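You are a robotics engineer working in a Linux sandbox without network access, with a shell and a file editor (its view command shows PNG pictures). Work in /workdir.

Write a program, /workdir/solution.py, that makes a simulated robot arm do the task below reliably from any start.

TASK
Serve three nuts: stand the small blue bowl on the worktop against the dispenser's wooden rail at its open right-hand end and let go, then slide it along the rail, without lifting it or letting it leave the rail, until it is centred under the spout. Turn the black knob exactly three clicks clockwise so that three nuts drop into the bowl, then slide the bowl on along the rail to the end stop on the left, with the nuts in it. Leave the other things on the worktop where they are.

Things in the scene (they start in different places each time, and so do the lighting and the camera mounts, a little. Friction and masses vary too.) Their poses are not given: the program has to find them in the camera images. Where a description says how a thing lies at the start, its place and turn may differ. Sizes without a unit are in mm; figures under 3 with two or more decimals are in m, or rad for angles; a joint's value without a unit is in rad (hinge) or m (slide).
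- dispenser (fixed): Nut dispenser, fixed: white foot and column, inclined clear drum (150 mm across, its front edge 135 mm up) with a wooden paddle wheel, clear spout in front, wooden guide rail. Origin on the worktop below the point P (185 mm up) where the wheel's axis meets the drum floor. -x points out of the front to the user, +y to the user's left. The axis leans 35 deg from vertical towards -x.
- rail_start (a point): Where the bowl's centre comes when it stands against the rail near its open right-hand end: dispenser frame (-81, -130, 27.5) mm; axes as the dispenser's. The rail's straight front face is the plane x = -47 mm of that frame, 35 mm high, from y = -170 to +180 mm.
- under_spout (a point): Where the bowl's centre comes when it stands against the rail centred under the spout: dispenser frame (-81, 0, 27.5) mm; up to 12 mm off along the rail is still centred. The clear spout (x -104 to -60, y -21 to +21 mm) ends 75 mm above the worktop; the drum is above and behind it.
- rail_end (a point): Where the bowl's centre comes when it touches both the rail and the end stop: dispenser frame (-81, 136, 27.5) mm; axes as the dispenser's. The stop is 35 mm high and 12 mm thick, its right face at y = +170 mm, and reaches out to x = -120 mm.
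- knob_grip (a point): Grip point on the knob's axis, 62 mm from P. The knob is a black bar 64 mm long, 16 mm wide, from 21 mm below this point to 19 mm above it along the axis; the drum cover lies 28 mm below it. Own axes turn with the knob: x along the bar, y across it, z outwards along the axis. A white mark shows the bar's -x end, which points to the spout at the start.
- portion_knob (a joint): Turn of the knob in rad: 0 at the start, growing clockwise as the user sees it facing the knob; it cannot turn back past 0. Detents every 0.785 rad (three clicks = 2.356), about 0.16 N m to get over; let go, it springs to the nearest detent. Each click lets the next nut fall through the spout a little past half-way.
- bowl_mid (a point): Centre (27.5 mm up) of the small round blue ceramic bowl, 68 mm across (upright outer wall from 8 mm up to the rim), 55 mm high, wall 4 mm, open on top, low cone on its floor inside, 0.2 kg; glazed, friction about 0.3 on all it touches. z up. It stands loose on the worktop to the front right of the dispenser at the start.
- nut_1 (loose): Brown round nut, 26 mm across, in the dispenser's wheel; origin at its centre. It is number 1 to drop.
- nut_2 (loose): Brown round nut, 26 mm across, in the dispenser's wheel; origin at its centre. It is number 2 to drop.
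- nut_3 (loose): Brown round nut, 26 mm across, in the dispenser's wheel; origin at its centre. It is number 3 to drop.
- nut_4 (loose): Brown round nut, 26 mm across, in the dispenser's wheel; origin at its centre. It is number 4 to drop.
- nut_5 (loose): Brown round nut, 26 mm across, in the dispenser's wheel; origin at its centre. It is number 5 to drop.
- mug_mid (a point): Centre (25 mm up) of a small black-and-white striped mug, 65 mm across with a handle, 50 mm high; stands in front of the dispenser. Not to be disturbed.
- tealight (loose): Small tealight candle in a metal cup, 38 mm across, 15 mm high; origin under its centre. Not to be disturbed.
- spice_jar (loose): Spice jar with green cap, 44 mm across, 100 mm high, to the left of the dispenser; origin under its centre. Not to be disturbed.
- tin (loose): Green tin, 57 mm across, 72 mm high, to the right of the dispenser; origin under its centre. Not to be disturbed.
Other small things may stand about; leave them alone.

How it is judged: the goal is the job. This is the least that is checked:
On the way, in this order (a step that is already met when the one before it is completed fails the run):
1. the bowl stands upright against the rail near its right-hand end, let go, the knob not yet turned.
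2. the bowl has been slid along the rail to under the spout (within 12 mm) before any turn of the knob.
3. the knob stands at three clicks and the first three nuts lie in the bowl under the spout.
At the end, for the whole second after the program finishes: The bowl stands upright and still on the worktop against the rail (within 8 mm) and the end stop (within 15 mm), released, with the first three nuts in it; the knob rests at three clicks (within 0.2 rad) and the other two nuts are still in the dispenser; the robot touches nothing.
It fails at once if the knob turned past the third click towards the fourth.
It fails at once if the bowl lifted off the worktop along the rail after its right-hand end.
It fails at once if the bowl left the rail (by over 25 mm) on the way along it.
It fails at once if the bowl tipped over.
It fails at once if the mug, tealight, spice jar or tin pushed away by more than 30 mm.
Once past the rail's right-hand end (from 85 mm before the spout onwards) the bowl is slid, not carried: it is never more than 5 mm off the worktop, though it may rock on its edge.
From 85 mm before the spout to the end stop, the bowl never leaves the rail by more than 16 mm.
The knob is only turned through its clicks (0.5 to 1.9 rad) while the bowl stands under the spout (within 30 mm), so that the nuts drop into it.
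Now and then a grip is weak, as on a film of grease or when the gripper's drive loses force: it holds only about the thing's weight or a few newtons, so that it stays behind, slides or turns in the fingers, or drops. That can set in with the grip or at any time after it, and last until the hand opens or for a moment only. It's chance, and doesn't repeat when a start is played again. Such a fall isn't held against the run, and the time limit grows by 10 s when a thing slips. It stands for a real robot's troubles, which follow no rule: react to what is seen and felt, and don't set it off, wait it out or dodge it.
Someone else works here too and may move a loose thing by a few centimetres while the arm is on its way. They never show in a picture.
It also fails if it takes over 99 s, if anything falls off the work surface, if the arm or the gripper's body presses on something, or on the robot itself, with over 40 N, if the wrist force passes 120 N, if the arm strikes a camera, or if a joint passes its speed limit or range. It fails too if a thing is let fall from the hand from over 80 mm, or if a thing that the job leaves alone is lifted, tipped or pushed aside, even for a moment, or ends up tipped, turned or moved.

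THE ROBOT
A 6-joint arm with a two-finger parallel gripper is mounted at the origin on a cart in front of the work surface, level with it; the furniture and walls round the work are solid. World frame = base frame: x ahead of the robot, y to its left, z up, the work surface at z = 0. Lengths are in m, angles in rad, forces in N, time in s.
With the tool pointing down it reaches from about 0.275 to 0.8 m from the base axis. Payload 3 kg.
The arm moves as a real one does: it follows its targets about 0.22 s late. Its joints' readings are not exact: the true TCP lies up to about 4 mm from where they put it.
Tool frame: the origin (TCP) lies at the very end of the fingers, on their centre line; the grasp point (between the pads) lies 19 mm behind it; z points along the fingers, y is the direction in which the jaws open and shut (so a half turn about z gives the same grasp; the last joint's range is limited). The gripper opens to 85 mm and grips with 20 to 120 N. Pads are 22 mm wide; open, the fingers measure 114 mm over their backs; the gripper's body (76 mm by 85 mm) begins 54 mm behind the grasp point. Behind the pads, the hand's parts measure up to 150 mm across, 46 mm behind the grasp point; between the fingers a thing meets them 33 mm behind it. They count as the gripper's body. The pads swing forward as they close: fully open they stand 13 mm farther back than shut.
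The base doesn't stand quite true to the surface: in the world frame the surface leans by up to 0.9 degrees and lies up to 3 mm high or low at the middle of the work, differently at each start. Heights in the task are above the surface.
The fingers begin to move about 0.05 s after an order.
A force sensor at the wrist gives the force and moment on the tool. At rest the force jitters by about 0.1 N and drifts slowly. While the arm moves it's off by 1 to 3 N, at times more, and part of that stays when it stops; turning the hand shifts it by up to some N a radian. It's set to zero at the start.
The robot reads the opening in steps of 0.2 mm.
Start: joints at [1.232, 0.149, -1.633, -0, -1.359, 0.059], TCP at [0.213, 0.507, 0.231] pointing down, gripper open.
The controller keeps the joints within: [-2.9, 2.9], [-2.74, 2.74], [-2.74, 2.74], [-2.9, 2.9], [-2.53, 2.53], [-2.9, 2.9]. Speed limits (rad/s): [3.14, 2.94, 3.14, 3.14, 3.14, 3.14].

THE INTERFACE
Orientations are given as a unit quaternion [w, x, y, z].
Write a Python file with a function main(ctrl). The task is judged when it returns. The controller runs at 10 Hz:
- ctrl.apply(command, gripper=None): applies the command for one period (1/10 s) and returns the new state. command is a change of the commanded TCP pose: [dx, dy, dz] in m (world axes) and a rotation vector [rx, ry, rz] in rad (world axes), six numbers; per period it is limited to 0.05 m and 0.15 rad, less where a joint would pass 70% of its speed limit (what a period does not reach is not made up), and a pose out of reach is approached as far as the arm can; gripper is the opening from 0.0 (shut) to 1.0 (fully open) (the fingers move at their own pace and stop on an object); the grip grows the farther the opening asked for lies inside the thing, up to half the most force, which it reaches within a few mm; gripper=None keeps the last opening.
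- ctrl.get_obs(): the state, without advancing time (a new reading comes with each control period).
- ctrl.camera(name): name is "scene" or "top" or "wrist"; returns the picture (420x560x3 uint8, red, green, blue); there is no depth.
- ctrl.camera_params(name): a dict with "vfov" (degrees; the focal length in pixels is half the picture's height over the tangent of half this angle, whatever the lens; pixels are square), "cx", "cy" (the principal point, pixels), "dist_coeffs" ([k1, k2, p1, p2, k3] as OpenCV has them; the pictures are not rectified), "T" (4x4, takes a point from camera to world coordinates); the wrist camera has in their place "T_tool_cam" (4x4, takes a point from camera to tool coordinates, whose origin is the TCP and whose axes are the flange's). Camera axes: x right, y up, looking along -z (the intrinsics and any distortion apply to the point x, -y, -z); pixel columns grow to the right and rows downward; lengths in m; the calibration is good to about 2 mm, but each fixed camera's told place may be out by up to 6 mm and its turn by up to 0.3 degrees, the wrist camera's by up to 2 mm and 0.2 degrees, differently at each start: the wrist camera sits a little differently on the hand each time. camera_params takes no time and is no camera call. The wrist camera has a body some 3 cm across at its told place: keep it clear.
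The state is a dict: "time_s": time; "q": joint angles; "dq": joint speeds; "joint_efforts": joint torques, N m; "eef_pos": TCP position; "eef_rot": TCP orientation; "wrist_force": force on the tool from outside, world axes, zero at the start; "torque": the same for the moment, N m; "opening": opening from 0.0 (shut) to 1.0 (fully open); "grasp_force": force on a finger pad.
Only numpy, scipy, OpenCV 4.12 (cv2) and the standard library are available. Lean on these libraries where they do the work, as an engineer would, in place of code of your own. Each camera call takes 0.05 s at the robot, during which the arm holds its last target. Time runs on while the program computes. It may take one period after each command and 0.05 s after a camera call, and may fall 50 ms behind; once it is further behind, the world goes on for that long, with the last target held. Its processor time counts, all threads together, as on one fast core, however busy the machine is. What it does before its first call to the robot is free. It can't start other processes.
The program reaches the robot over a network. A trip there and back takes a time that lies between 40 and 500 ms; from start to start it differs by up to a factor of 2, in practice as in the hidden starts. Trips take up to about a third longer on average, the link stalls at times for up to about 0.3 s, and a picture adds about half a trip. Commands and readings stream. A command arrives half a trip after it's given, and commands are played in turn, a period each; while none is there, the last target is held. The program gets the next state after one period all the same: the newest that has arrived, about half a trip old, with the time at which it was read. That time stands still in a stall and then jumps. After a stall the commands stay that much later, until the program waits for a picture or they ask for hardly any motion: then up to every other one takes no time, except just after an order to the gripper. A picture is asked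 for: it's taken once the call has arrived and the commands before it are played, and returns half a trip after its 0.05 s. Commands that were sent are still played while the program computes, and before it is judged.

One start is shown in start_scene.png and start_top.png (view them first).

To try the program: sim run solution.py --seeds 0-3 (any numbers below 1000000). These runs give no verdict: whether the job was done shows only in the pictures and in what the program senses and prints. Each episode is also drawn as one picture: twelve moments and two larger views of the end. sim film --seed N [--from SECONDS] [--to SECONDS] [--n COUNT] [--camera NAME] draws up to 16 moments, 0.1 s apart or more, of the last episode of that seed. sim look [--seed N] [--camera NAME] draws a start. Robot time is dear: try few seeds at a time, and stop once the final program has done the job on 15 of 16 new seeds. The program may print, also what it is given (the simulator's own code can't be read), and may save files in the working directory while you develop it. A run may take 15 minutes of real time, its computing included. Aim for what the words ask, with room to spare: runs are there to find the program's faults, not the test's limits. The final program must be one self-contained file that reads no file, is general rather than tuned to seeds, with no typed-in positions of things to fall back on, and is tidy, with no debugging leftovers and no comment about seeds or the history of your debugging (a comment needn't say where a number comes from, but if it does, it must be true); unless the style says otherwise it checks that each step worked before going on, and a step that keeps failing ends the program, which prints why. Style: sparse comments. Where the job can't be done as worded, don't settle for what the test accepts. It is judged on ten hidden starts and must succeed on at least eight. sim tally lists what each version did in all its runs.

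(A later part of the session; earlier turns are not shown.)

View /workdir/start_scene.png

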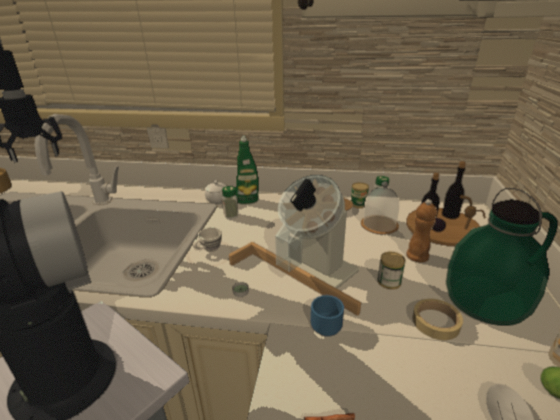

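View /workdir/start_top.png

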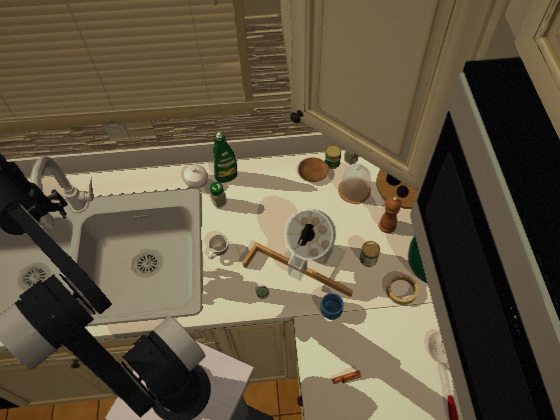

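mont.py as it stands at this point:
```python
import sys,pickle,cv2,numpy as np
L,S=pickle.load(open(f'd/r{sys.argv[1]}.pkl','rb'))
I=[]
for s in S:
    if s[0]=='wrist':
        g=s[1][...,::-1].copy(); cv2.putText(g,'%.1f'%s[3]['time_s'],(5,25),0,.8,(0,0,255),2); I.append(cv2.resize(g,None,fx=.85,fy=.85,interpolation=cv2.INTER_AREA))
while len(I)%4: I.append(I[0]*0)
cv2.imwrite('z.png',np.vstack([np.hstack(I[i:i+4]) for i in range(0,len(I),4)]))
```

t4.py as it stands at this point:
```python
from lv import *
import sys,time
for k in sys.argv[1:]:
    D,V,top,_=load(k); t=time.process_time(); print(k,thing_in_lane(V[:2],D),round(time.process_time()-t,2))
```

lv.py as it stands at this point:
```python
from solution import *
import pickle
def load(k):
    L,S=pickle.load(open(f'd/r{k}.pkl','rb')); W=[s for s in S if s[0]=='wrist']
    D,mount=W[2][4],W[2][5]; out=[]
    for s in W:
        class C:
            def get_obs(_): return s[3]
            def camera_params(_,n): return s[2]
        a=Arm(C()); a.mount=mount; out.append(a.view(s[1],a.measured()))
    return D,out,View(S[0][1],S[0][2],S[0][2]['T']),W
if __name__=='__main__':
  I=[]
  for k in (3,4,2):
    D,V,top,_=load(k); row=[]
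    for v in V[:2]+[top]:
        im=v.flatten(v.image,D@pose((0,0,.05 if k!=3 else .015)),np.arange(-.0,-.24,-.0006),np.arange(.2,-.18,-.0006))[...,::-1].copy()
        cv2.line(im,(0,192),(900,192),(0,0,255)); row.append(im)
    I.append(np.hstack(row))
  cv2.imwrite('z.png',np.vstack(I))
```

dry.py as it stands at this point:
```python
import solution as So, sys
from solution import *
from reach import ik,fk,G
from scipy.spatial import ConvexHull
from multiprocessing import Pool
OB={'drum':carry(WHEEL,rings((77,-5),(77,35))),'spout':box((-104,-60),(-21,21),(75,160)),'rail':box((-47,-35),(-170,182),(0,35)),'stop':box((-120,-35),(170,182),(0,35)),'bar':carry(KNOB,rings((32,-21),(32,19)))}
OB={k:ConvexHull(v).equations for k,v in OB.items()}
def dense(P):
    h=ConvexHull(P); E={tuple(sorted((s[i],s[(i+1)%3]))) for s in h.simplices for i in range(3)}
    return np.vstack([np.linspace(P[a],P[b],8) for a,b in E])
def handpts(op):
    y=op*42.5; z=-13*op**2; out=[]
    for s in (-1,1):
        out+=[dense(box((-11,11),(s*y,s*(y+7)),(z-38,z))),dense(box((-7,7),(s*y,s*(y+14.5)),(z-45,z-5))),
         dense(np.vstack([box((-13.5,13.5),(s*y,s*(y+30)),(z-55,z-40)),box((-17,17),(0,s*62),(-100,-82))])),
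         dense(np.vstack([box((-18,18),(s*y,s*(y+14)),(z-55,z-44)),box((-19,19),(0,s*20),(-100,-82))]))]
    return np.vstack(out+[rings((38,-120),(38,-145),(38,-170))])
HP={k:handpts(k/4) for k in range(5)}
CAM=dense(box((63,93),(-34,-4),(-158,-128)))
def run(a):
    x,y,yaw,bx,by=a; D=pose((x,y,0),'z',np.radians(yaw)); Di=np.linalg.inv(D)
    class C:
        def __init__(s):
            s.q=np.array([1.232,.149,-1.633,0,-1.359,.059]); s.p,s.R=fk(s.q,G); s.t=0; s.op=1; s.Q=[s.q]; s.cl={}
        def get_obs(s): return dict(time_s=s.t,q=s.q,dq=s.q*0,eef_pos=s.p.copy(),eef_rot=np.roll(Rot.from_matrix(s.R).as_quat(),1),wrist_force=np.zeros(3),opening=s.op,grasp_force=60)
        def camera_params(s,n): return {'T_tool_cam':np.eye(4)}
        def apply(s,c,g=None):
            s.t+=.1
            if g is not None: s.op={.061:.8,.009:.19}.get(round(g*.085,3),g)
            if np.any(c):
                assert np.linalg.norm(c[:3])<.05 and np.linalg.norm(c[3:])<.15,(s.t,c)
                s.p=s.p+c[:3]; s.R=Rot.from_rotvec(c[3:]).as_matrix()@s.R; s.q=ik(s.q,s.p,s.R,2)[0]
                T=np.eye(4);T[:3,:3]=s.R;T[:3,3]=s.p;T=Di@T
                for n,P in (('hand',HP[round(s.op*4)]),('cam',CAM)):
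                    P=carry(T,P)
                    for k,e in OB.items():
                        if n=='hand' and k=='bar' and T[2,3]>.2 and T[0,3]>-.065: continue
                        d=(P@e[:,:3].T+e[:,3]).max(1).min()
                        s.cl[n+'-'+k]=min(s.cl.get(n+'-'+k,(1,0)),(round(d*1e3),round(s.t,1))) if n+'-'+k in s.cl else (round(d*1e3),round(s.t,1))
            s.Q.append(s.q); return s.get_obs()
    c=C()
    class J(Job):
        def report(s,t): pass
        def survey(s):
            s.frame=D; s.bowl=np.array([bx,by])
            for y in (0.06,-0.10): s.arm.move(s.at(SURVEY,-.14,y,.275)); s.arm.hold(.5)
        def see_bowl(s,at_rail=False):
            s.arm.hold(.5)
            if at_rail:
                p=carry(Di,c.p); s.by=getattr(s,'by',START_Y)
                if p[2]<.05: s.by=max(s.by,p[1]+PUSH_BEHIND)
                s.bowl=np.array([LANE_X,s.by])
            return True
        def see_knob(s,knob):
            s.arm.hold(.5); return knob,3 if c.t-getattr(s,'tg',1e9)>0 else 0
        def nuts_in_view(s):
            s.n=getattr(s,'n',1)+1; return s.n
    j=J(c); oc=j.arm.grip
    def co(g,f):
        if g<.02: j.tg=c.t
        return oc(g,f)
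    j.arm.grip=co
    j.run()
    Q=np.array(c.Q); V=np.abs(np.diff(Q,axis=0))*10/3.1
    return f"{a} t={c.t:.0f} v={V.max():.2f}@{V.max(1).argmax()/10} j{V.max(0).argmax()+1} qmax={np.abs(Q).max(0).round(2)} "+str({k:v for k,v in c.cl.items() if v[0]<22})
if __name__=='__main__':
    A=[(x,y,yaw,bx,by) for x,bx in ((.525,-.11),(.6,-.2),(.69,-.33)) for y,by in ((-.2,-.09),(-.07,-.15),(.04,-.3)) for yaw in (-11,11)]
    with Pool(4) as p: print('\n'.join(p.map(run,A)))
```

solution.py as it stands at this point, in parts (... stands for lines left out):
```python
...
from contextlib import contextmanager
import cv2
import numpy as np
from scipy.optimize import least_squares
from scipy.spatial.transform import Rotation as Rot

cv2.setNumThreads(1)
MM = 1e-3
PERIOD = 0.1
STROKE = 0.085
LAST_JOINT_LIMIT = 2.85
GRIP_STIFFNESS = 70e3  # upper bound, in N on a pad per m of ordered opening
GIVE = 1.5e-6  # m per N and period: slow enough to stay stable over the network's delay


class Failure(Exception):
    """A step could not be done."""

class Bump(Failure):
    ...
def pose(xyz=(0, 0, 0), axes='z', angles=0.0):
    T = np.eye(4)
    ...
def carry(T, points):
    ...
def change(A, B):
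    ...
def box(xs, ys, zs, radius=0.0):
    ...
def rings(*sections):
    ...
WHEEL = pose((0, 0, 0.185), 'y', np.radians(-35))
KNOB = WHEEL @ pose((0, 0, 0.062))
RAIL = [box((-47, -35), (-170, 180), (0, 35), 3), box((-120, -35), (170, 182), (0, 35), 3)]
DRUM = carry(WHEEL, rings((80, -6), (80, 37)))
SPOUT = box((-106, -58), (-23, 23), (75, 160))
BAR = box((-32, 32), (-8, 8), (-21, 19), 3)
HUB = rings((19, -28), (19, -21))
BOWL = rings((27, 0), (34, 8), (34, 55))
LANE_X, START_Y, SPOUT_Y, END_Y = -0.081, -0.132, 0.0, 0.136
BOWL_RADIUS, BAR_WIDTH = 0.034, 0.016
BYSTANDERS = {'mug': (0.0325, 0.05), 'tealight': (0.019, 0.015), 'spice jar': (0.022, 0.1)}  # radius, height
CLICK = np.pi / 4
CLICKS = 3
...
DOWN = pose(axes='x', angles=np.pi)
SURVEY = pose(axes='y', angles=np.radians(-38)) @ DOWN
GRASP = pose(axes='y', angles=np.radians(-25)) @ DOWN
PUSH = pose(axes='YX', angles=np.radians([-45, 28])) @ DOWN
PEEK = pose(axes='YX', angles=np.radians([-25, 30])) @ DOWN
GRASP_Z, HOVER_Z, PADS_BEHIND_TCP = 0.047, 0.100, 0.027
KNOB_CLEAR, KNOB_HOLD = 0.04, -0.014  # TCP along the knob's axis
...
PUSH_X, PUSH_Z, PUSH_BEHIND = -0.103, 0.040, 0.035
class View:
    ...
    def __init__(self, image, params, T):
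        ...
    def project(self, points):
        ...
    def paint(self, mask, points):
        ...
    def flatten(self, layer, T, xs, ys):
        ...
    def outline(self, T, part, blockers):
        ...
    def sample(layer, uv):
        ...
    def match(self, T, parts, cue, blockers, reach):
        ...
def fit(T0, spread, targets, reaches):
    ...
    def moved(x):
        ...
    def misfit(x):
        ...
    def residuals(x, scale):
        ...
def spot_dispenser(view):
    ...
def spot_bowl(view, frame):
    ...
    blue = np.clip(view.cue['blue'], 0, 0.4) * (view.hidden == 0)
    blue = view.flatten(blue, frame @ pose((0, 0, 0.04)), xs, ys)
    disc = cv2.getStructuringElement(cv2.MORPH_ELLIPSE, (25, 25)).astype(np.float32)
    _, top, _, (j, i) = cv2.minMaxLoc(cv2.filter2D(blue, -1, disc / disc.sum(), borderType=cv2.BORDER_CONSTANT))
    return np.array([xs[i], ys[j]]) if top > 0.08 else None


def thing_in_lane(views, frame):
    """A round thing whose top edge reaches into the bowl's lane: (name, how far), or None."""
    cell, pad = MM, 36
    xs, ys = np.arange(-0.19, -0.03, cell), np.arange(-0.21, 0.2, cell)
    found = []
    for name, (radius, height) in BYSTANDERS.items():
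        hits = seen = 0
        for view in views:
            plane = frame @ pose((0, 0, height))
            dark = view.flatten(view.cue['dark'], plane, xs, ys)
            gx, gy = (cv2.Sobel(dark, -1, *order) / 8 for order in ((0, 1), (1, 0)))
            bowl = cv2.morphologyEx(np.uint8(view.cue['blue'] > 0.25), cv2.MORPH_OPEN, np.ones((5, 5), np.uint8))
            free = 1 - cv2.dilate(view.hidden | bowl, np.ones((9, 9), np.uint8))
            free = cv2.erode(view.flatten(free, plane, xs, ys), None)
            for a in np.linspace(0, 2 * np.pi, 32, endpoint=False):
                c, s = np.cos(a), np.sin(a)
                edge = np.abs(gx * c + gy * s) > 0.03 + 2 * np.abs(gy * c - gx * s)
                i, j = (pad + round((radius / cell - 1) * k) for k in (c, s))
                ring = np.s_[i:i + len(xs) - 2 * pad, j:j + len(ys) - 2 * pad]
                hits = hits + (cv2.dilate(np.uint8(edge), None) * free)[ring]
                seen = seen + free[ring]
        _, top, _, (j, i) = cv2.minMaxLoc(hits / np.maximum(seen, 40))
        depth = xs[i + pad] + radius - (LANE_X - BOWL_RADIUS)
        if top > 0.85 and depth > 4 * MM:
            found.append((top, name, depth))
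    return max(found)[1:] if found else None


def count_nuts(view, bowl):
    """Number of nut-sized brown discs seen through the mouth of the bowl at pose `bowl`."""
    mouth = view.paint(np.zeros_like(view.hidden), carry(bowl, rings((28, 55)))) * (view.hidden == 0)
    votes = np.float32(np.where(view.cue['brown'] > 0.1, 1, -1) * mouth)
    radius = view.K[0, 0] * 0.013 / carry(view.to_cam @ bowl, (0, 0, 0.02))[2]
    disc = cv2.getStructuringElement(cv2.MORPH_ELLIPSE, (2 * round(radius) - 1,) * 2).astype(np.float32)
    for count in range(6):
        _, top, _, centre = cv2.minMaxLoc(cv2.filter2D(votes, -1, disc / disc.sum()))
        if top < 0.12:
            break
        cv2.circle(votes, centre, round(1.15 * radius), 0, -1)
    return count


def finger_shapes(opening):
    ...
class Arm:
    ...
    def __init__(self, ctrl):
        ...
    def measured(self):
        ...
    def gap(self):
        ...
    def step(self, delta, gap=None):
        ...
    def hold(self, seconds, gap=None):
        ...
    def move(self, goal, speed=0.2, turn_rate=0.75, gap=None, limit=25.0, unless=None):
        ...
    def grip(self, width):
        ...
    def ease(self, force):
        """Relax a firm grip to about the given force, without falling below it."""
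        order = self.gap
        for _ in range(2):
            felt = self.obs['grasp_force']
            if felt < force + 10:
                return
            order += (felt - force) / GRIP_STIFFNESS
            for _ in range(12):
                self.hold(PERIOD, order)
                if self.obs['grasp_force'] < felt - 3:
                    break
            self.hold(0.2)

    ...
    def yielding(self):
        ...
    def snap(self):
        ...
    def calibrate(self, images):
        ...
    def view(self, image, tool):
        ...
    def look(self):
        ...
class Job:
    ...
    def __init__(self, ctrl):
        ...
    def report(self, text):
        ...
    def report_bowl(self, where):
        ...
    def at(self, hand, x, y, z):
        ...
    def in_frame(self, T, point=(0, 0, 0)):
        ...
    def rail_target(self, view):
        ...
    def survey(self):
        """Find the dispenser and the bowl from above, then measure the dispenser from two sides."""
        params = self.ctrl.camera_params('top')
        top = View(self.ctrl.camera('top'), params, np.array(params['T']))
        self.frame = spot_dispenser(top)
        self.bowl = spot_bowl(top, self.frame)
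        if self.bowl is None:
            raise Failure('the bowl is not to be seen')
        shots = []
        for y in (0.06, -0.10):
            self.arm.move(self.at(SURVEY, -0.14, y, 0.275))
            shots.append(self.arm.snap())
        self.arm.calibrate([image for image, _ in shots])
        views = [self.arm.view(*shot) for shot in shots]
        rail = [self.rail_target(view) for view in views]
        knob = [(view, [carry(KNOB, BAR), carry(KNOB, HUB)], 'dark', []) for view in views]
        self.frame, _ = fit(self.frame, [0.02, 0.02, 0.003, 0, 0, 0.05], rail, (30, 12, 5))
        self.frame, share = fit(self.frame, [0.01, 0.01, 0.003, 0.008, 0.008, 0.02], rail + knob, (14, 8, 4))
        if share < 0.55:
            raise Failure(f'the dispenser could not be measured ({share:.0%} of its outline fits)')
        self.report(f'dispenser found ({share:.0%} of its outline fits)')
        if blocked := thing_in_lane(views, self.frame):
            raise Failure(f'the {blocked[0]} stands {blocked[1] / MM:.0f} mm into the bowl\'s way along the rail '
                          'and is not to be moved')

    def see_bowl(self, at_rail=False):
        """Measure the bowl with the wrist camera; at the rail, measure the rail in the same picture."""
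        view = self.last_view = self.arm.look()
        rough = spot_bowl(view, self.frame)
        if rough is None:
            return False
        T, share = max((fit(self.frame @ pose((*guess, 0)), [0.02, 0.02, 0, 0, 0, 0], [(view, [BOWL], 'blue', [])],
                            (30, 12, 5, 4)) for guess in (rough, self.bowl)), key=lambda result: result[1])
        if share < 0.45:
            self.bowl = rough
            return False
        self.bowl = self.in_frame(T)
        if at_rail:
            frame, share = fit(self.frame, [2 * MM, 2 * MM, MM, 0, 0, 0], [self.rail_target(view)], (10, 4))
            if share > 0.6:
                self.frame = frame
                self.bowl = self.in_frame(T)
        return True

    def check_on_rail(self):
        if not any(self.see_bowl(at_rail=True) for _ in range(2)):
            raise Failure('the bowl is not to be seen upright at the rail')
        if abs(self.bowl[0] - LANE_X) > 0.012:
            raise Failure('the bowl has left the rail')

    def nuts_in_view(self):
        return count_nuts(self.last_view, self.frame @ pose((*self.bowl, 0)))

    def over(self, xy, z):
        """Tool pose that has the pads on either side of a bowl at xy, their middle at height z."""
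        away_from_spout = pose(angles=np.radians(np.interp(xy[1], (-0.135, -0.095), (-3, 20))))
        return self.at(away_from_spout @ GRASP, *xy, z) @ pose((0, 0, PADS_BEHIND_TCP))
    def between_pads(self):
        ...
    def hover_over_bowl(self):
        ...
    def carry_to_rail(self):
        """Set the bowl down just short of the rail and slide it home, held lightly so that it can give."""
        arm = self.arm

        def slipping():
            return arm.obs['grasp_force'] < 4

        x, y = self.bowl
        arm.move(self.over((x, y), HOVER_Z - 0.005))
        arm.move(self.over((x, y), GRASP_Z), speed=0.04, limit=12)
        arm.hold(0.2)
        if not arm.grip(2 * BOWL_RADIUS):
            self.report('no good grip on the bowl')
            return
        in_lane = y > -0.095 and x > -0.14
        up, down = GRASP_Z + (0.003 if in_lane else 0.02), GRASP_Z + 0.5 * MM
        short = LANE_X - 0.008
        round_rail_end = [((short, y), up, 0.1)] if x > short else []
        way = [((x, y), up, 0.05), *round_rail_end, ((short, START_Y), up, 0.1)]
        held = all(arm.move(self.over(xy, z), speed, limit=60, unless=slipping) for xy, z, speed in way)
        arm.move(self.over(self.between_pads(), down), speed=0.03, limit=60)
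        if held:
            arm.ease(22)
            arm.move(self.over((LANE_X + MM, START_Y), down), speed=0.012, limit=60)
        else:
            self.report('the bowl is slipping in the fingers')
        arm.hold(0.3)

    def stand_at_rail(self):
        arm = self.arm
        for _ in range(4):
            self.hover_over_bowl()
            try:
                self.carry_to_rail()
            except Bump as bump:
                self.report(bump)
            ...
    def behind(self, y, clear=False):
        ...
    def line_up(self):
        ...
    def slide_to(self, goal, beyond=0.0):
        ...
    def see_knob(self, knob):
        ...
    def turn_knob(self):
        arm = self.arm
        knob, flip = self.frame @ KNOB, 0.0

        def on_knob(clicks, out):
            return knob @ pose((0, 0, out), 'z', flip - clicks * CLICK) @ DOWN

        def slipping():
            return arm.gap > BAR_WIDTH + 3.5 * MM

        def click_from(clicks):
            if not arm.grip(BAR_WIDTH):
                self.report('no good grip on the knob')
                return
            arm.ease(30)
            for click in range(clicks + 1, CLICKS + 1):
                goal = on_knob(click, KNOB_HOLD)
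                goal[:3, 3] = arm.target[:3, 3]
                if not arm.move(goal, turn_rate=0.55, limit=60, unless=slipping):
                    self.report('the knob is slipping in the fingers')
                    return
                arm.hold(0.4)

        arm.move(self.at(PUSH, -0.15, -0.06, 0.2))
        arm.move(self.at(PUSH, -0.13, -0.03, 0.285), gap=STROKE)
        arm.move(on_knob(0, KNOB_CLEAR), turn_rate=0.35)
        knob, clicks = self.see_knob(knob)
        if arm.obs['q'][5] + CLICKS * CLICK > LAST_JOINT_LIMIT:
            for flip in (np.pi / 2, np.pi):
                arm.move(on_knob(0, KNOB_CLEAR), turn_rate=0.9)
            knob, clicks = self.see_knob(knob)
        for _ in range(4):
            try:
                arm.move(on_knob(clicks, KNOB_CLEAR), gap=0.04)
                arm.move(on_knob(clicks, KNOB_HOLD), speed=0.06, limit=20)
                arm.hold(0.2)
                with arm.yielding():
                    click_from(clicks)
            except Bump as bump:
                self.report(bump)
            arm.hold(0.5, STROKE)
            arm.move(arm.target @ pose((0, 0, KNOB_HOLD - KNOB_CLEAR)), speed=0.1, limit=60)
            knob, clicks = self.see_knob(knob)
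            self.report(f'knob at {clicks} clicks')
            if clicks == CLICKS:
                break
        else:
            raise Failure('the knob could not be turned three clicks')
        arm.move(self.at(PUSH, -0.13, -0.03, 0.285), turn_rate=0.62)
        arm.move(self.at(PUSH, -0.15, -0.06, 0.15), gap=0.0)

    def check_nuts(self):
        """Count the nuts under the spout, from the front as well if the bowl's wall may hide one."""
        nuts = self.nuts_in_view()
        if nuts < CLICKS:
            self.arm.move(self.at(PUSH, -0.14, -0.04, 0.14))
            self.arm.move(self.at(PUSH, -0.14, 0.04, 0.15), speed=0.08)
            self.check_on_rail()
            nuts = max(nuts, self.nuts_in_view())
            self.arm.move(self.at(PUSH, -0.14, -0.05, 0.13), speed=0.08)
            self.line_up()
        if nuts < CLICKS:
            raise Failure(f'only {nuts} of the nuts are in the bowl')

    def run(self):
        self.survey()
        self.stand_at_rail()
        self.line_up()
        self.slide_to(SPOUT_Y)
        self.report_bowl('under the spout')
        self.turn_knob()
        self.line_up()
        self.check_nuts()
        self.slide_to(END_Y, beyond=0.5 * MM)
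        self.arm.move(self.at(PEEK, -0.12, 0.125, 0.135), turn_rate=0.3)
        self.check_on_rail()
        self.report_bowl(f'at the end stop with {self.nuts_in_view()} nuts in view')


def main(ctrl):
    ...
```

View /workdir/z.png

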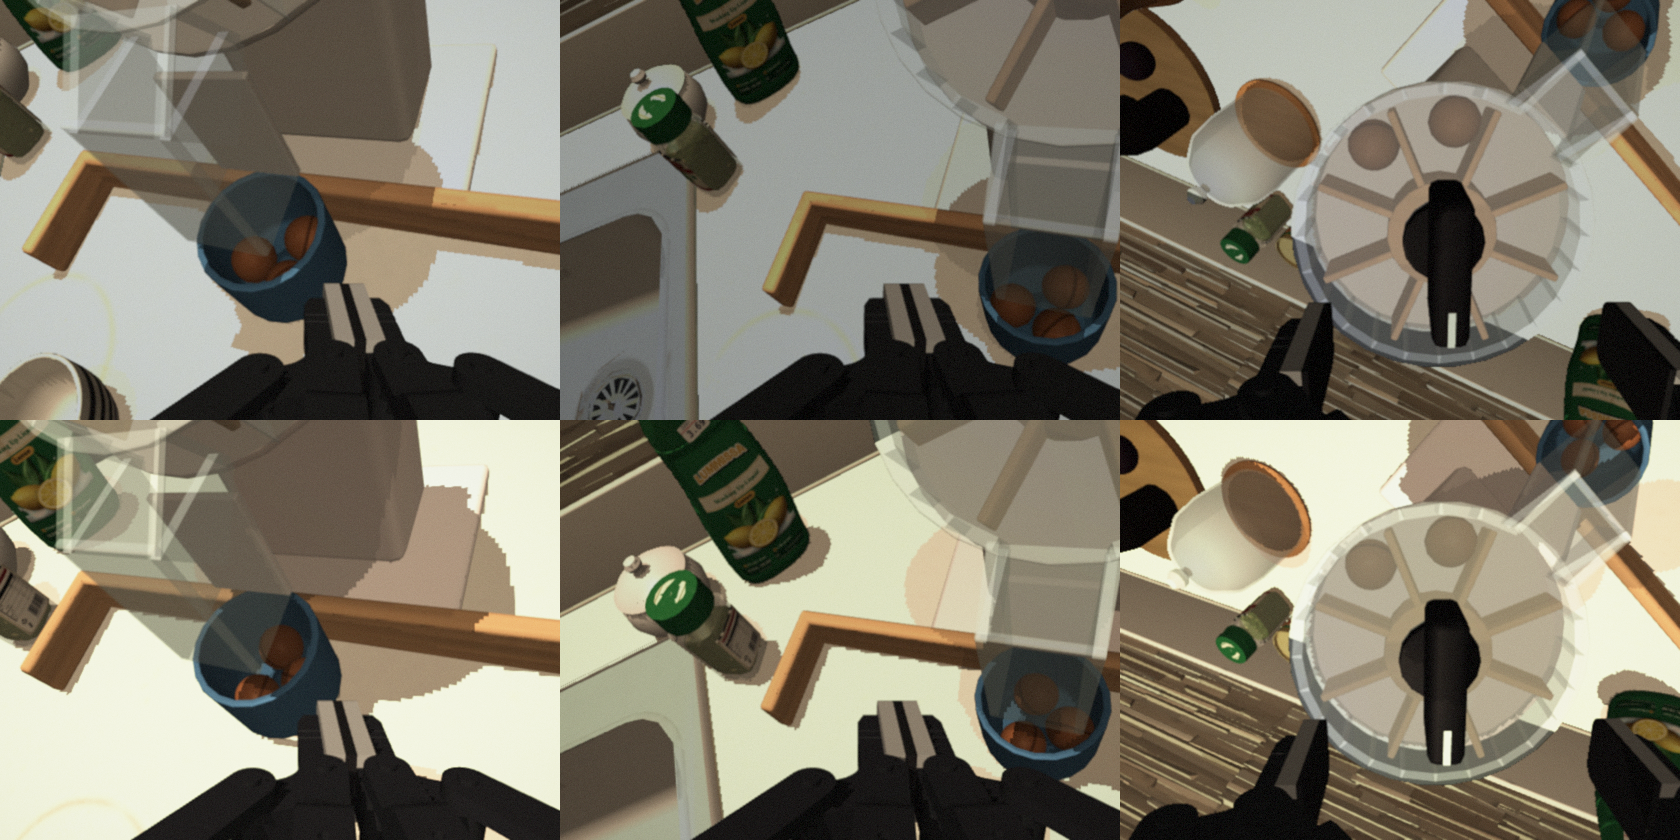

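```bash
cd /workdir; python3 - <<'E'
s=open('solution.py').read()
s=s.replace("GRIP_STIFFNESS = 70e3  # upper bound, in N","GRIP_STIFFNESS = 110e3  # on the high side, in N")
s=s.replace('''        order = self.gap
        for _ in range(2):''','''        order = self.gap
        for _ in range(3):''')
s=s.replace("if self.obs['grasp_force'] < felt - 3:","if self.obs['grasp_force'] < felt - 2:")
s=s.replace('''        if rough is None:
            return False
        T, share = max((fit(self.frame @ pose((*guess, 0)), [0.02, 0.02, 0, 0, 0, 0], [(view, [BOWL], 'blue', [])],
                            (30, 12, 5, 4)) for guess in (rough, self.bowl)), key=lambda result: result[1])
        if share < 0.45:
            self.bowl = rough
''','''        guesses = [self.bowl] if rough is None else [rough, self.bowl]
        T, share = max((fit(self.frame @ pose((*guess, 0)), [0.02, 0.02, 0, 0, 0, 0], [(view, [BOWL], 'blue', [])],
                            (30, 12, 5, 4)) for guess in guesses), key=lambda result: result[1])
        if share < 0.45:
            self.bowl = guesses[0]
''')
s=s.replace('''        arm.move(self.at(PUSH, -0.13, -0.03, 0.285), turn_rate=0.62)
        arm.move(self.at(PUSH, -0.15, -0.06, 0.15), gap=0.0)
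''','''        arm.move(self.at(PEEK, -0.15, -0.03, 0.28), turn_rate=0.65)
''')
i=s.index("    def check_nuts");j=s.index("    def run(")
s=s[:i]+'''    def check_nuts(self):
        """Count the nuts through the spout, and again from the side on the way to the next push."""
        self.arm.move(self.at(PEEK, -0.17, -0.025, 0.18), gap=0.0)
        nuts = self.nuts_in(self.arm.look())
        self.line_up()
        nuts = max(nuts, self.nuts_in(self.last_view))
        if nuts < CLICKS:
            raise Failure(f'only {nuts} of the nuts are in the bowl')

'''+s[j:]
s=s.replace('''        self.turn_knob()
        self.line_up()
''','''        self.turn_knob()
''')
s=s.replace('''    def nuts_in_view(self):
        return count_nuts(self.last_view,''','''    def nuts_in(self, view):
        return count_nuts(view,''').replace("{self.nuts_in_view()}","{self.nuts_in(self.last_view)}")
open('solution.py','w').write(s)
d=open('dry.py').read()
d=d.replace("def nuts_in_view(s):","def nuts_in(s,v):").replace("    j.run()","    j.arm.look=lambda:j.arm.hold(.5)\n    j.arm.ease=lambda f:0\n    j.run()").replace("{.061:.8,.009:.19}","{.06:.8,.008:.19}")
open('dry.py','w').write(d)
E
OMP_NUM_THREADS=1 python3 dry.py | cut -c1-220
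```

```text
multiprocessing.pool.RemoteTraceback: 
"""
Traceback (most recent call last):
  File "/workdir/dry.py", line 65, in run
    j.run()
    ~~~~~^^
  File "/workdir/solution.py", line 637, in run
    self.stand_at_rail()
    ~~~~~~~~~~~~~~~~~~^^
  File "/workdir/solution.py", line 520, in stand_at_rail
    self.carry_to_rail()
    ~~~~~~~~~~~~~~~~~~^^
  File "/workdir/solution.py", line 498, in carry_to_rail
    if not arm.grip(2 * BOWL_RADIUS):
           ~~~~~~~~^^^^^^^^^^^^^^^^^
TypeError: run.<locals>.co() missing 1 required positional argument: 'f'
"""

The above exception was the direct cause of the following exception:

Traceback (most recent call last):
  File "/workdir/dry.py", line 70, in <module>
    with Pool(4) as p: print('\n'.join(p.map(run,A)))
                                       ~~~~~^^^^^^^
TypeError: run.<locals>.co() missing 1 required positional argument: 'f'
```

```bash
cd /workdir; sed -i 's/def co(g,f)/def co(g)/; s/oc(g,f)/oc(g)/' dry.py; OMP_NUM_THREADS=1 python3 dry.py | cut -c1-220; cat solution.py logger.txt > dev.py; sim run dev.py --seeds 25-25;  sim run dev.py --seeds 20-20
```

```text
(0.525, -0.2, -11, -0.11, -0.09) t=50 v=0.46@36.2 j6 qmax=[1.25 0.96 2.47 1.34 1.49 2.08] {'hand-drum': (14, 27.7), 'hand-spout': (8, 44.3), 'hand-rail': (14, 10.8), 'cam-drum': (7, 8.5), 'cam-spout': (21, 44.3)}
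(0.525, -0.2, 11, -0.11, -0.09) t=51 v=0.48@2.1 j1 qmax=[1.23 0.98 2.44 1.   1.7  1.92] {'hand-drum': (14, 28.0), 'hand-spout': (8, 44.6), 'hand-rail': (14, 11.1), 'cam-drum': (7, 8.8), 'cam-spout': (21, 44.6)}
(0.525, -0.07, -11, -0.11, -0.15) t=50 v=0.56@36.3 j6 qmax=[1.23 0.98 2.65 1.58 1.4  2.66] {'hand-drum': (14, 27.6), 'hand-spout': (8, 44.2), 'hand-rail': (14, 10.7), 'cam-spout': (21, 44.2)}
(0.525, -0.07, 11, -0.11, -0.15) t=51 v=0.42@36.3 j6 qmax=[1.23 1.01 2.47 1.17 1.6  1.9 ] {'hand-drum': (14, 27.8), 'hand-spout': (8, 44.4), 'hand-rail': (14, 10.9), 'cam-spout': (21, 44.4)}
(0.525, 0.04, -11, -0.11, -0.3) t=53 v=0.68@51.3 j6 qmax=[1.23 1.06 2.72 2.01 1.36 2.39] {'hand-drum': (14, 32.7), 'hand-spout': (8, 47.2), 'hand-rail': (14, 11.7), 'cam-spout': (21, 47.2)}
(0.525, 0.04, 11, -0.11, -0.3) t=52 v=0.49@37.3 j6 qmax=[1.23 1.01 2.57 1.37 1.51 2.22] {'hand-drum': (14, 28.8), 'hand-spout': (8, 45.4), 'hand-rail': (14, 11.9), 'cam-spout': (21, 45.4)}
(0.6, -0.2, -11, -0.2, -0.09) t=52 v=0.47@37.7 j6 qmax=[1.23 0.73 2.36 1.41 1.4  2.17] {'hand-drum': (14, 29.2), 'hand-spout': (8, 45.8), 'hand-rail': (14, 12.2), 'cam-spout': (21, 45.8)}
(0.6, -0.2, 11, -0.2, -0.09) t=52 v=0.38@2.1 j1 qmax=[1.23 0.83 2.35 1.06 1.66 1.84] {'hand-drum': (14, 29.4), 'hand-spout': (8, 46.0), 'hand-rail': (14, 12.4), 'cam-spout': (21, 46.0)}
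(0.6, -0.07, -11, -0.2, -0.15) t=51 v=0.55@37.2 j6 qmax=[1.23 0.68 2.5  1.67 1.36 2.67] {'hand-drum': (14, 28.5), 'hand-spout': (8, 45.1), 'hand-rail': (14, 11.5), 'cam-spout': (21, 45.1)}
(0.6, -0.07, 11, -0.2, -0.15) t=51 v=0.41@37.2 j6 qmax=[1.23 0.75 2.36 1.23 1.54 1.81] {'hand-drum': (14, 28.7), 'hand-spout': (8, 45.3), 'hand-rail': (14, 11.7), 'cam-spout': (21, 45.3)}
(0.6, 0.04, -11, -0.2, -0.3) t=54 v=0.69@52.6 j6 qmax=[1.23 0.74 2.53 2.04 1.36 2.44] {'hand-drum': (14, 33.4), 'hand-spout': (8, 47.9), 'hand-rail': (14, 12.3), 'cam-spout': (21, 47.9)}
(0.6, 0.04, 11, -0.2, -0.3) t=52 v=0.47@37.9 j6 qmax=[1.23 0.7  2.38 1.41 1.42 2.19] {'hand-drum': (14, 29.4), 'hand-spout': (8, 46.0), 'hand-rail': (14, 12.4), 'cam-spout': (21, 46.0)}
(0.69, -0.2, -11, -0.33, -0.09) t=53 v=0.48@39.2 j6 qmax=[1.23 0.6  2.36 1.43 1.36 2.25] {'hand-drum': (14, 30.7), 'hand-spout': (8, 47.3), 'hand-rail': (14, 13.7), 'cam-spout': (21, 47.3)}
(0.69, -0.2, 11, -0.33, -0.09) t=54 v=0.36@39.4 j6 qmax=[1.23 0.95 2.24 1.1  1.63 1.81] {'hand-drum': (14, 30.9), 'hand-spout': (8, 47.5), 'hand-rail': (14, 13.9), 'cam-spout': (21, 47.5)}
(0.69, -0.07, -11, -0.33, -0.15) t=53 v=0.55@38.9 j6 qmax=[1.23 0.54 2.63 1.66 1.36 2.68] {'hand-drum': (14, 30.2), 'hand-spout': (8, 46.8), 'hand-rail': (14, 13.2), 'cam-spout': (21, 46.8)}
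(0.69, -0.07, 11, -0.33, -0.15) t=53 v=0.41@38.9 j6 qmax=[1.23 0.74 2.22 1.24 1.49 1.82] {'hand-drum': (14, 30.4), 'hand-spout': (8, 47.0), 'hand-rail': (14, 13.4), 'cam-spout': (21, 47.0)}
(0.69, 0.04, -11, -0.33, -0.3) t=55 v=0.64@54.0 j6 qmax=[1.23 0.61 2.62 1.95 1.36 2.49] {'hand-drum': (14, 34.8), 'hand-spout': (8, 49.3), 'hand-rail': (14, 13.7), 'cam-spout': (21, 49.3)}
(0.69, 0.04, 11, -0.33, -0.3) t=53 v=0.46@39.2 j6 qmax=[1.23 0.59 2.19 1.4  1.37 2.16] {'hand-drum': (14, 30.7), 'hand-spout': (8, 47.3), 'hand-rail': (14, 13.7), 'cam-spout': (21, 47.3)}
seed 25: ran (59.58 s, 0.58 s of it while the program computed)
  peaks (forces smoothed over 0.04 s; joint_speed as a share of its limit): {'wrist_N': 31.09, 'joint_speed': 0.4}
  printed:
      6.2 s  dispenser found (100% of its outline fits)
     16.4 s  bowl let go at the rail: 0.8 mm off the rail, -131.4 mm along it
     27.0 s  bowl under the spout: 0.8 mm off the rail, 0.4 mm along it
     41.0 s  knob at 3 clicks
     58.2 s  bowl at the end stop with 3 nuts in view: 0.6 mm off the rail, 136.0 mm along it
    log 10
seed 25 drawn, picture: /workdir/pics/film_14_25.png
1 run
seed 20: ran (61.34 s, 0.38 s of it while the program computed)
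  peaks (forces smoothed over 0.04 s; joint_speed as a share of its limit): {'wrist_N': 32.47, 'joint_speed': 0.43}; upsets: ['bowl was moved 26 mm at 6.7 s']
  printed:
      5.9 s  dispenser found (99% of its outline fits)
     18.0 s  bowl let go at the rail: 0.9 mm off the rail, -132.3 mm along it
     28.7 s  bowl under the spout: 0.8 mm off the rail, 0.5 mm along it
     42.9 s  knob at 3 clicks
     59.9 s  bowl at the end stop with 3 nuts in view: 0.7 mm off the rail, 136.1 mm along it
    log 11
seed 20 drawn, picture: /workdir/pics/film_15_20.png
1 run
```

```bash
cd /workdir; python3 mont.py 10; python3 t4.py 5 6 7 8; sim tally | tail -3
```

View /workdir/z.png

View /workdir/pics/film_15_20.png

```text
5 None 0.07
6 None 0.07
7 None 0.07
8 None 0.07
version 8, dev.py: 1 runs, on seeds 6; peak wrist force 22 N, highest fall 101 mm, largest shift of a thing to be left alone 0 mm
version 9, dev.py: 2 runs, on seeds 20,25; peak wrist force 32 N, highest fall 93 mm, largest shift of a thing to be left alone 0 mm
The program as it stands hasn't run.
```

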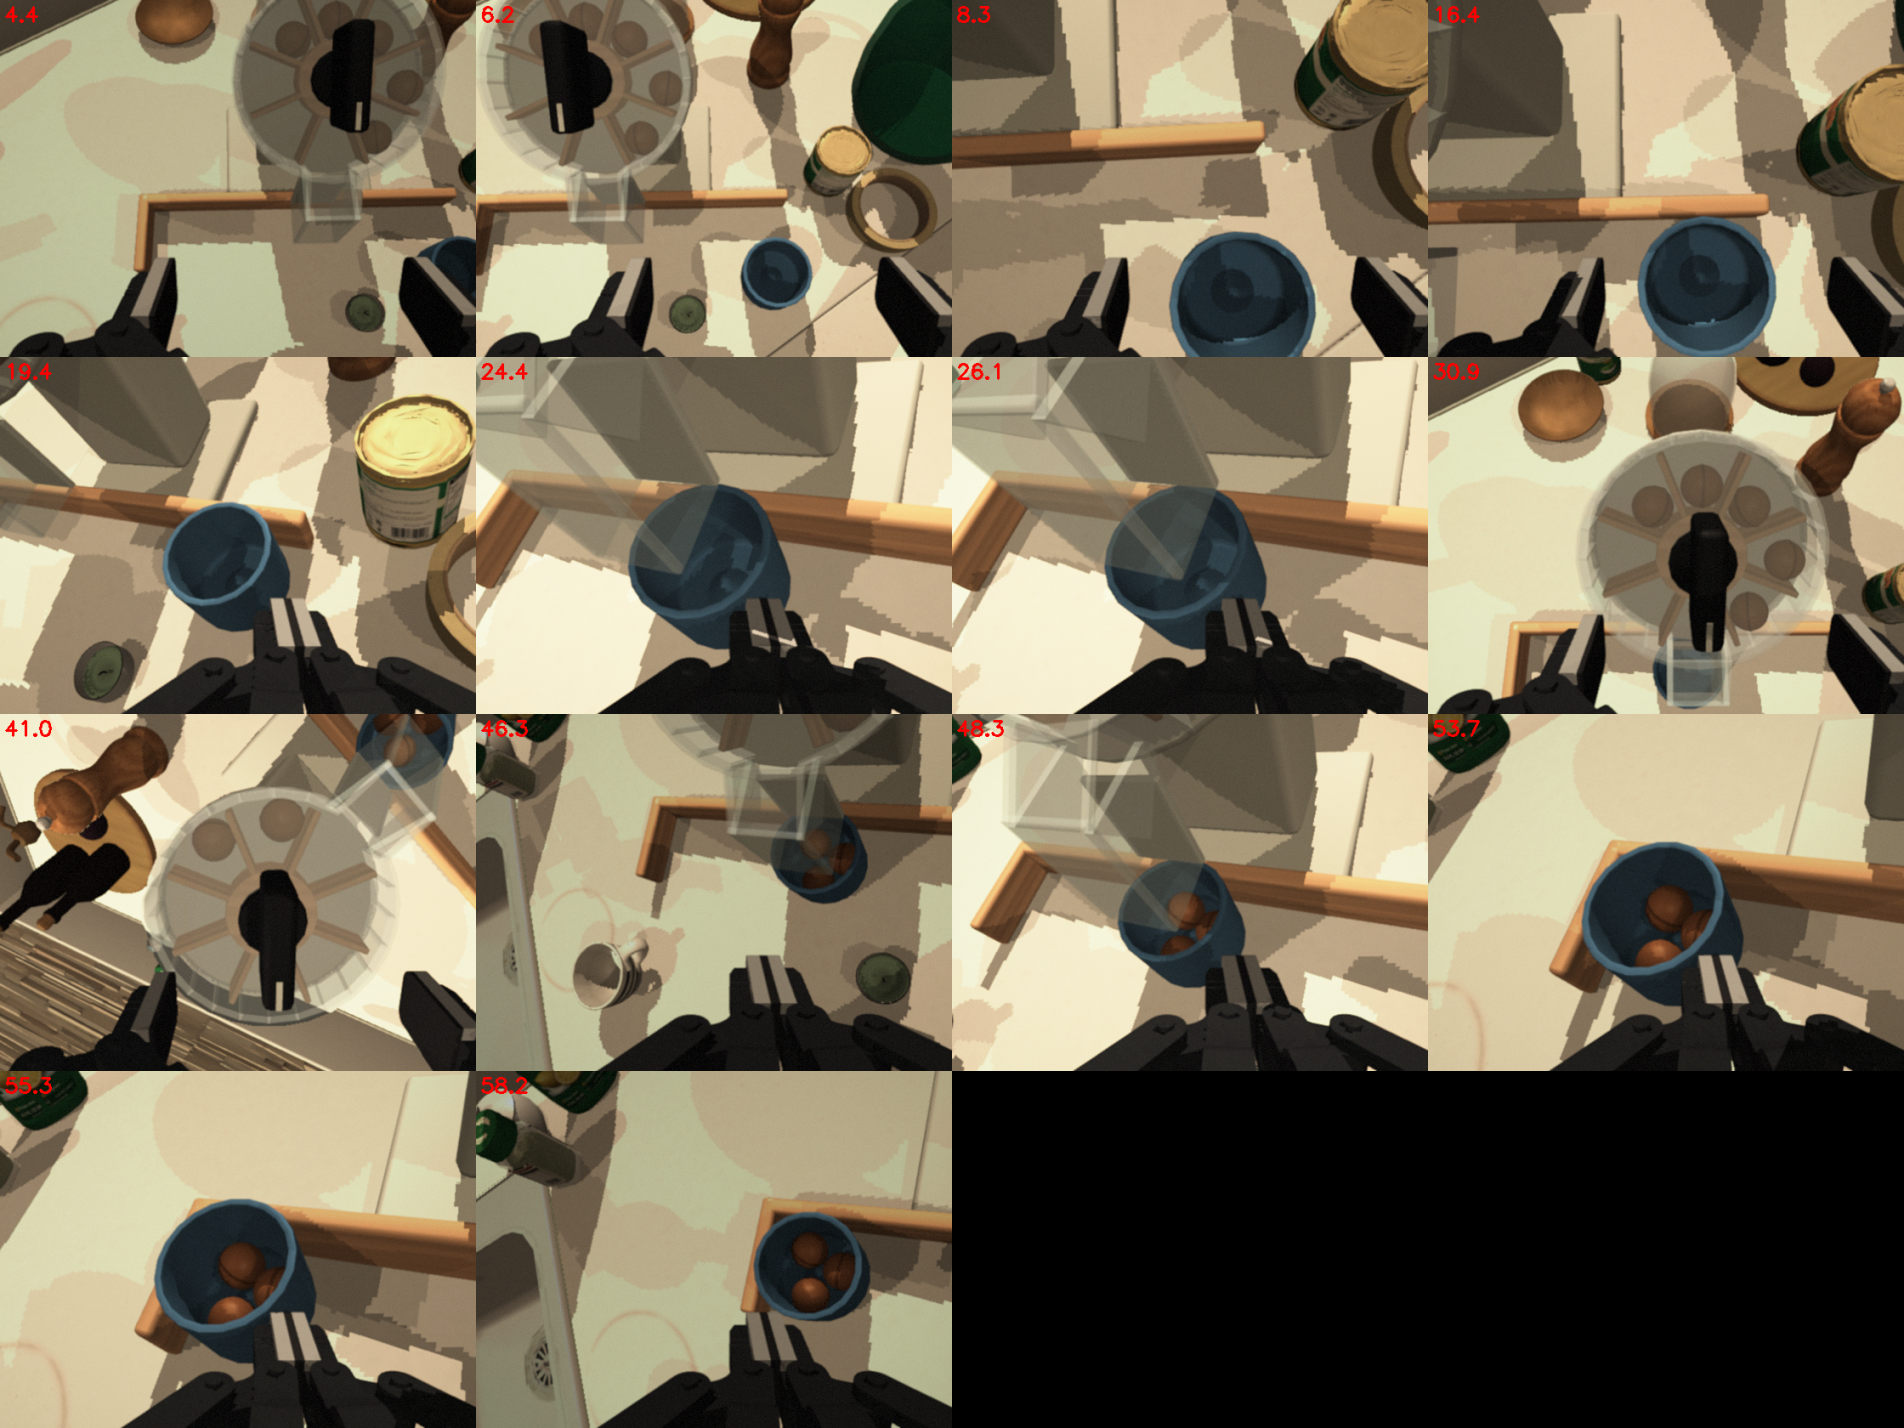

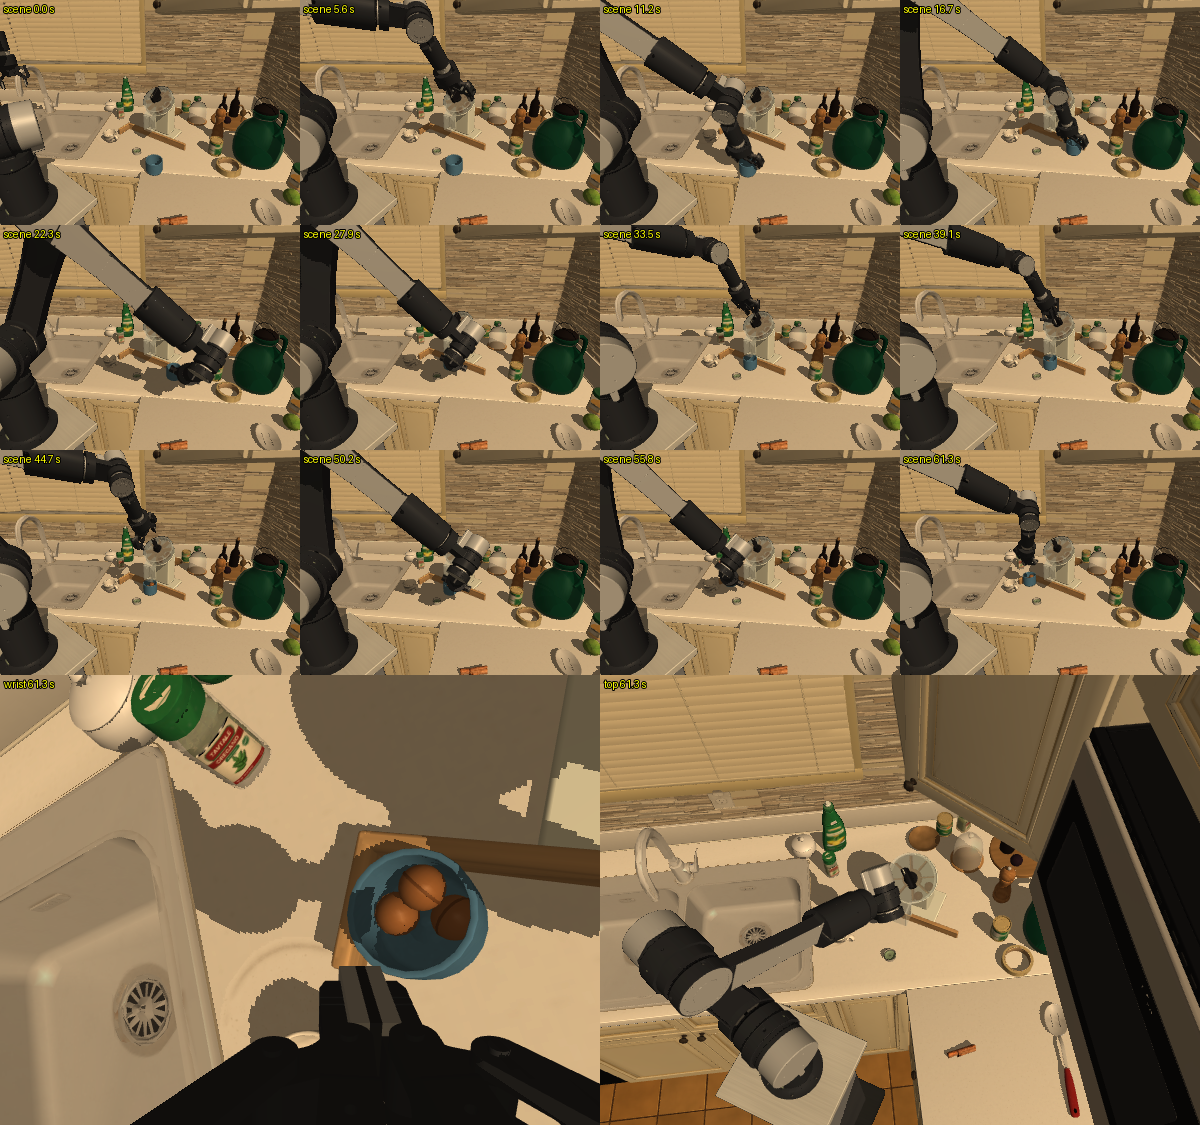

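```bash
cd /workdir; cat > t7.py <<'E'
import sys,numpy as np
src=open('solution.py').read()
src=src.replace("        if top < 0.12:","        print('%.2f'%top,end=' ')\n        if top < 0.12:").replace("view.cue['brown'] > 0.1, 1","view.cue['brown'] > TH, 1").replace("        if top > 0.85","        print(name,'%.2f %d'%(top,depth*1e3),end='; ')\n        if top > 0.85")
from lv import load
exec(src)
for k in sys.argv[1:]:
    D,V,top,W=load(k); print(k,end=' '); thing_in_lane(V[:2],D); print()
    if len(V)<13: continue
    for i in (6,-5,-4):
        for TH in (.1,0,-.1):
            print('  t=%.0f TH'%W[i][3]['time_s'],TH,end=': '); count_nuts(V[i],W[i][4]@pose((-.081,0,0))); print(end=' | ')
        print()
E
python3 t7.py 0 2 5 6 7 8 10 11
```

```text
0 mug 0.42 -6; tealight 1.00 -6; spice jar 0.55 51; 
  t=24 TH 0.1: 0.00  |   t=24 TH 0: 0.00  |   t=24 TH -0.1: 0.00  | 
  t=38 TH 0.1: 0.99 0.81 0.33 0.06  |   t=38 TH 0: 1.00 0.88 0.71 0.01  |   t=38 TH -0.1: 1.00 1.00 0.89 0.03  | 
  t=45 TH 0.1: 0.98 0.85 0.25 0.00  |   t=45 TH 0: 1.00 0.89 0.26 0.00  |   t=45 TH -0.1: 1.00 0.92 0.27 0.00  | 
2 mug 0.40 2; tealight 0.53 -15; spice jar 0.60 45; 
  t=24 TH 0.1: 0.06  |   t=24 TH 0: 0.09  |   t=24 TH -0.1: 0.64 0.21 0.15 0.06  | 
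  t=41 TH 0.1: 1.00 1.00 0.48 0.04  |   t=41 TH 0: 1.00 1.00 0.51 0.13 0.04  |   t=41 TH -0.1: 1.00 1.00 0.90 0.37 0.28 0.08  | 
  t=47 TH 0.1: 1.00 0.59 0.57 0.00  |   t=47 TH 0: 1.00 0.62 0.58 0.00  |   t=47 TH -0.1: 1.00 0.67 0.59 0.16 0.03  | 
5 mug 0.37 65; tealight 0.42 -11; spice jar 0.55 49; 
  t=19 TH 0.1: 1.00 1.00 1.00 1.00 0.32 0.30  |   t=19 TH 0: 1.00 1.00 1.00 1.00 0.32 0.30  |   t=19 TH -0.1: 1.00 1.00 1.00 1.00 0.32 0.30  | 
  t=25 TH 0.1: 1.00 1.00 1.00 1.00 0.36 0.28  |   t=25 TH 0: 1.00 1.00 1.00 1.00 0.36 0.28  |   t=25 TH -0.1: 1.00 1.00 1.00 1.00 0.36 0.28  | 
  t=26 TH 0.1: 1.00 1.00 1.00 1.00 0.30 0.30  |   t=26 TH 0: 1.00 1.00 1.00 1.00 0.30 0.30  |   t=26 TH -0.1: 1.00 1.00 1.00 1.00 0.30 0.30  | 
6 mug 0.42 64; tealight 0.39 64; spice jar 0.48 49; 
7 mug 0.36 63; tealight 0.38 63; spice jar 0.47 44; 
  t=27 TH 0.1: 0.00  |   t=27 TH 0: 0.00  |   t=27 TH -0.1: 0.03  | 
  t=51 TH 0.1: 0.99 0.82 0.41 0.01  |   t=51 TH 0: 1.00 0.83 0.43 0.01  |   t=51 TH -0.1: 1.00 0.85 0.44 0.21 0.18 0.05  | 
  t=54 TH 0.1: 0.99 0.47 0.07  |   t=54 TH 0: 1.00 0.48 0.09  |   t=54 TH -0.1: 1.00 0.49 0.09  | 
8 mug 0.34 56; tealight 0.44 67; spice jar 0.50 43; 
10 mug 0.42 64; tealight 0.39 64; spice jar 0.48 49; 
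  t=26 TH 0.1: 0.00  |   t=26 TH 0: 0.00  |   t=26 TH -0.1: 0.03  | 
  t=46 TH 0.1: 0.89 0.69 0.56 0.00  |   t=46 TH 0: 0.98 0.71 0.60 0.11  |   t=46 TH -0.1: 1.00 0.73 0.63 0.24 0.07  | 
  t=48 TH 0.1: 0.90 0.24 0.11  |   t=48 TH 0: 0.95 0.25 0.13 0.00  |   t=48 TH -0.1: 0.99 0.25 0.15 0.02  | 
11 mug 0.34 56; tealight 0.44 67; spice jar 0.50 43; 
  t=26 TH 0.1: 0.00  |   t=26 TH 0: 0.04  |   t=26 TH -0.1: 0.07  | 
  t=48 TH 0.1: 0.73 0.63 0.49 0.00  |   t=48 TH 0: 0.90 0.82 0.63 0.00  |   t=48 TH -0.1: 1.00 0.92 0.69 0.06  | 
  t=50 TH 0.1: 0.96 0.66 0.19 0.00  |   t=50 TH 0: 1.00 0.80 0.20 0.00  |   t=50 TH -0.1: 1.00 0.86 0.22 0.00  |
```

```bash
cd /workdir; python3 - <<'E'
s=open('solution.py').read()
s=s.replace("view.cue['brown'] > 0.1, 1","view.cue['brown'] > 0.03, 1")
s=s.replace("def thing_in_lane(views, frame):","def thing_in_lane(views, frame, bowl):")
s=s.replace('''            bowl = cv2.morphologyEx(''','''            blue = cv2.morphologyEx(''').replace("view.hidden | bowl,","view.hidden | blue,")
s=s.replace('''        _, top, _, (j, i) = cv2.minMaxLoc(hits / np.maximum(seen, 40))
''','''        not_bowl = np.hypot(xs[pad:-pad, None] - bowl[0], ys[pad:-pad] - bowl[1]) > 0.045
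        _, top, _, (j, i) = cv2.minMaxLoc(not_bowl * hits / np.maximum(seen, 40))
''')
s=s.replace("thing_in_lane(views, self.frame)","thing_in_lane(views, self.frame, self.bowl)")
s=s.replace('''            return arm.obs['grasp_force'] < 4

''','''            return arm.obs['grasp_force'] < 10

        def empty():
            return arm.gap < 2 * BOWL_RADIUS - 5 * MM

''')
s=s.replace('''        arm.move(self.over(self.between_pads(), down), speed=0.03, limit=60)
        if held:
            arm.ease(22)
            arm.move(self.over((LANE_X + MM, START_Y), down), speed=0.012, limit=60)
        else:
            self.report('the bowl is slipping in the fingers')
        arm.hold(0.3)
''','''        arm.hold(0.3)
        if empty() or not arm.move(self.over(self.between_pads(), down), speed=0.022, limit=60, unless=empty):
            self.report('the bowl slipped out of the fingers')
        elif not held:
            self.report('the grip on the bowl went weak')
        else:
            arm.ease(22)
            arm.move(self.over((LANE_X + MM, START_Y), down), speed=0.012, limit=60)
        arm.hold(0.3)
''')
open('solution.py','w').write(s)
lg=open('logger.txt').read()
lg=lg.replace("            o=ctrl.apply(c,g);",'''            if g is not None: s.g=g
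            g2=g; gg=getattr(s,'g',1); o=ctrl.get_obs(); st=s.__dict__
            if gg>.95 and st.get('on'): st['on']=None
            if abs(gg*85-60)<.1 and o['grasp_force']>45 and o['eef_pos'][2]>.038 and 'a' not in st: st['a']=len(s.L)
            if 'a' in st and 3<len(s.L)-st['a']<8: g2=.84
            if 'a' in st and len(s.L)-st['a']==8: g2=gg
            if 14<gg*85<17 and abs(c[5])>1e-3: st['n']=st.get('n',0)+1
            if st.get('n')==19 and 'b' not in st: st['b']=1; st['on']=.4
            if st.get('on'): g2=st['on']
            o=ctrl.apply(c,g2);''')
open('dev.py','w').write(s.replace("LAST_JOINT_LIMIT = 2.85","LAST_JOINT_LIMIT = 2.0")+lg)
E
sed -i 's/thing_in_lane(V\[:2\],D)/thing_in_lane(V[:2],D,spot_bowl(top,D))/' t4.py; python3 t4.py 0 2 3 4 5; sim run dev.py --seeds 13-13
```

```text
0 None 0.08
2 None 0.07
3 ('tealight', np.float64(0.020000000000000073)) 0.07
4 ('mug', np.float64(0.02250000000000006)) 0.07
5 None 0.08
seed 13: ran (49.54 s, 0.71 s of it while the program computed)
  peaks (forces smoothed over 0.04 s; joint_speed as a share of its limit): {'wrist_N': 31.37, 'joint_speed': 0.42}; upsets: ['bowl was moved 32 mm at 6.3 s']
  printed:
      5.3 s  dispenser found (100% of its outline fits)
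     13.0 s  the bowl slipped out of the fingers
     15.1 s  the bowl is not at the rail yet
     24.5 s  bowl let go at the rail: 0.5 mm off the rail, -131.6 mm along it
     35.3 s  bowl under the spout: 0.5 mm off the rail, 0.4 mm along it
    Stopped: the arm does not reach its target
    log 12
seed 13 drawn, picture: /workdir/pics/film_16_13.png
1 run
```

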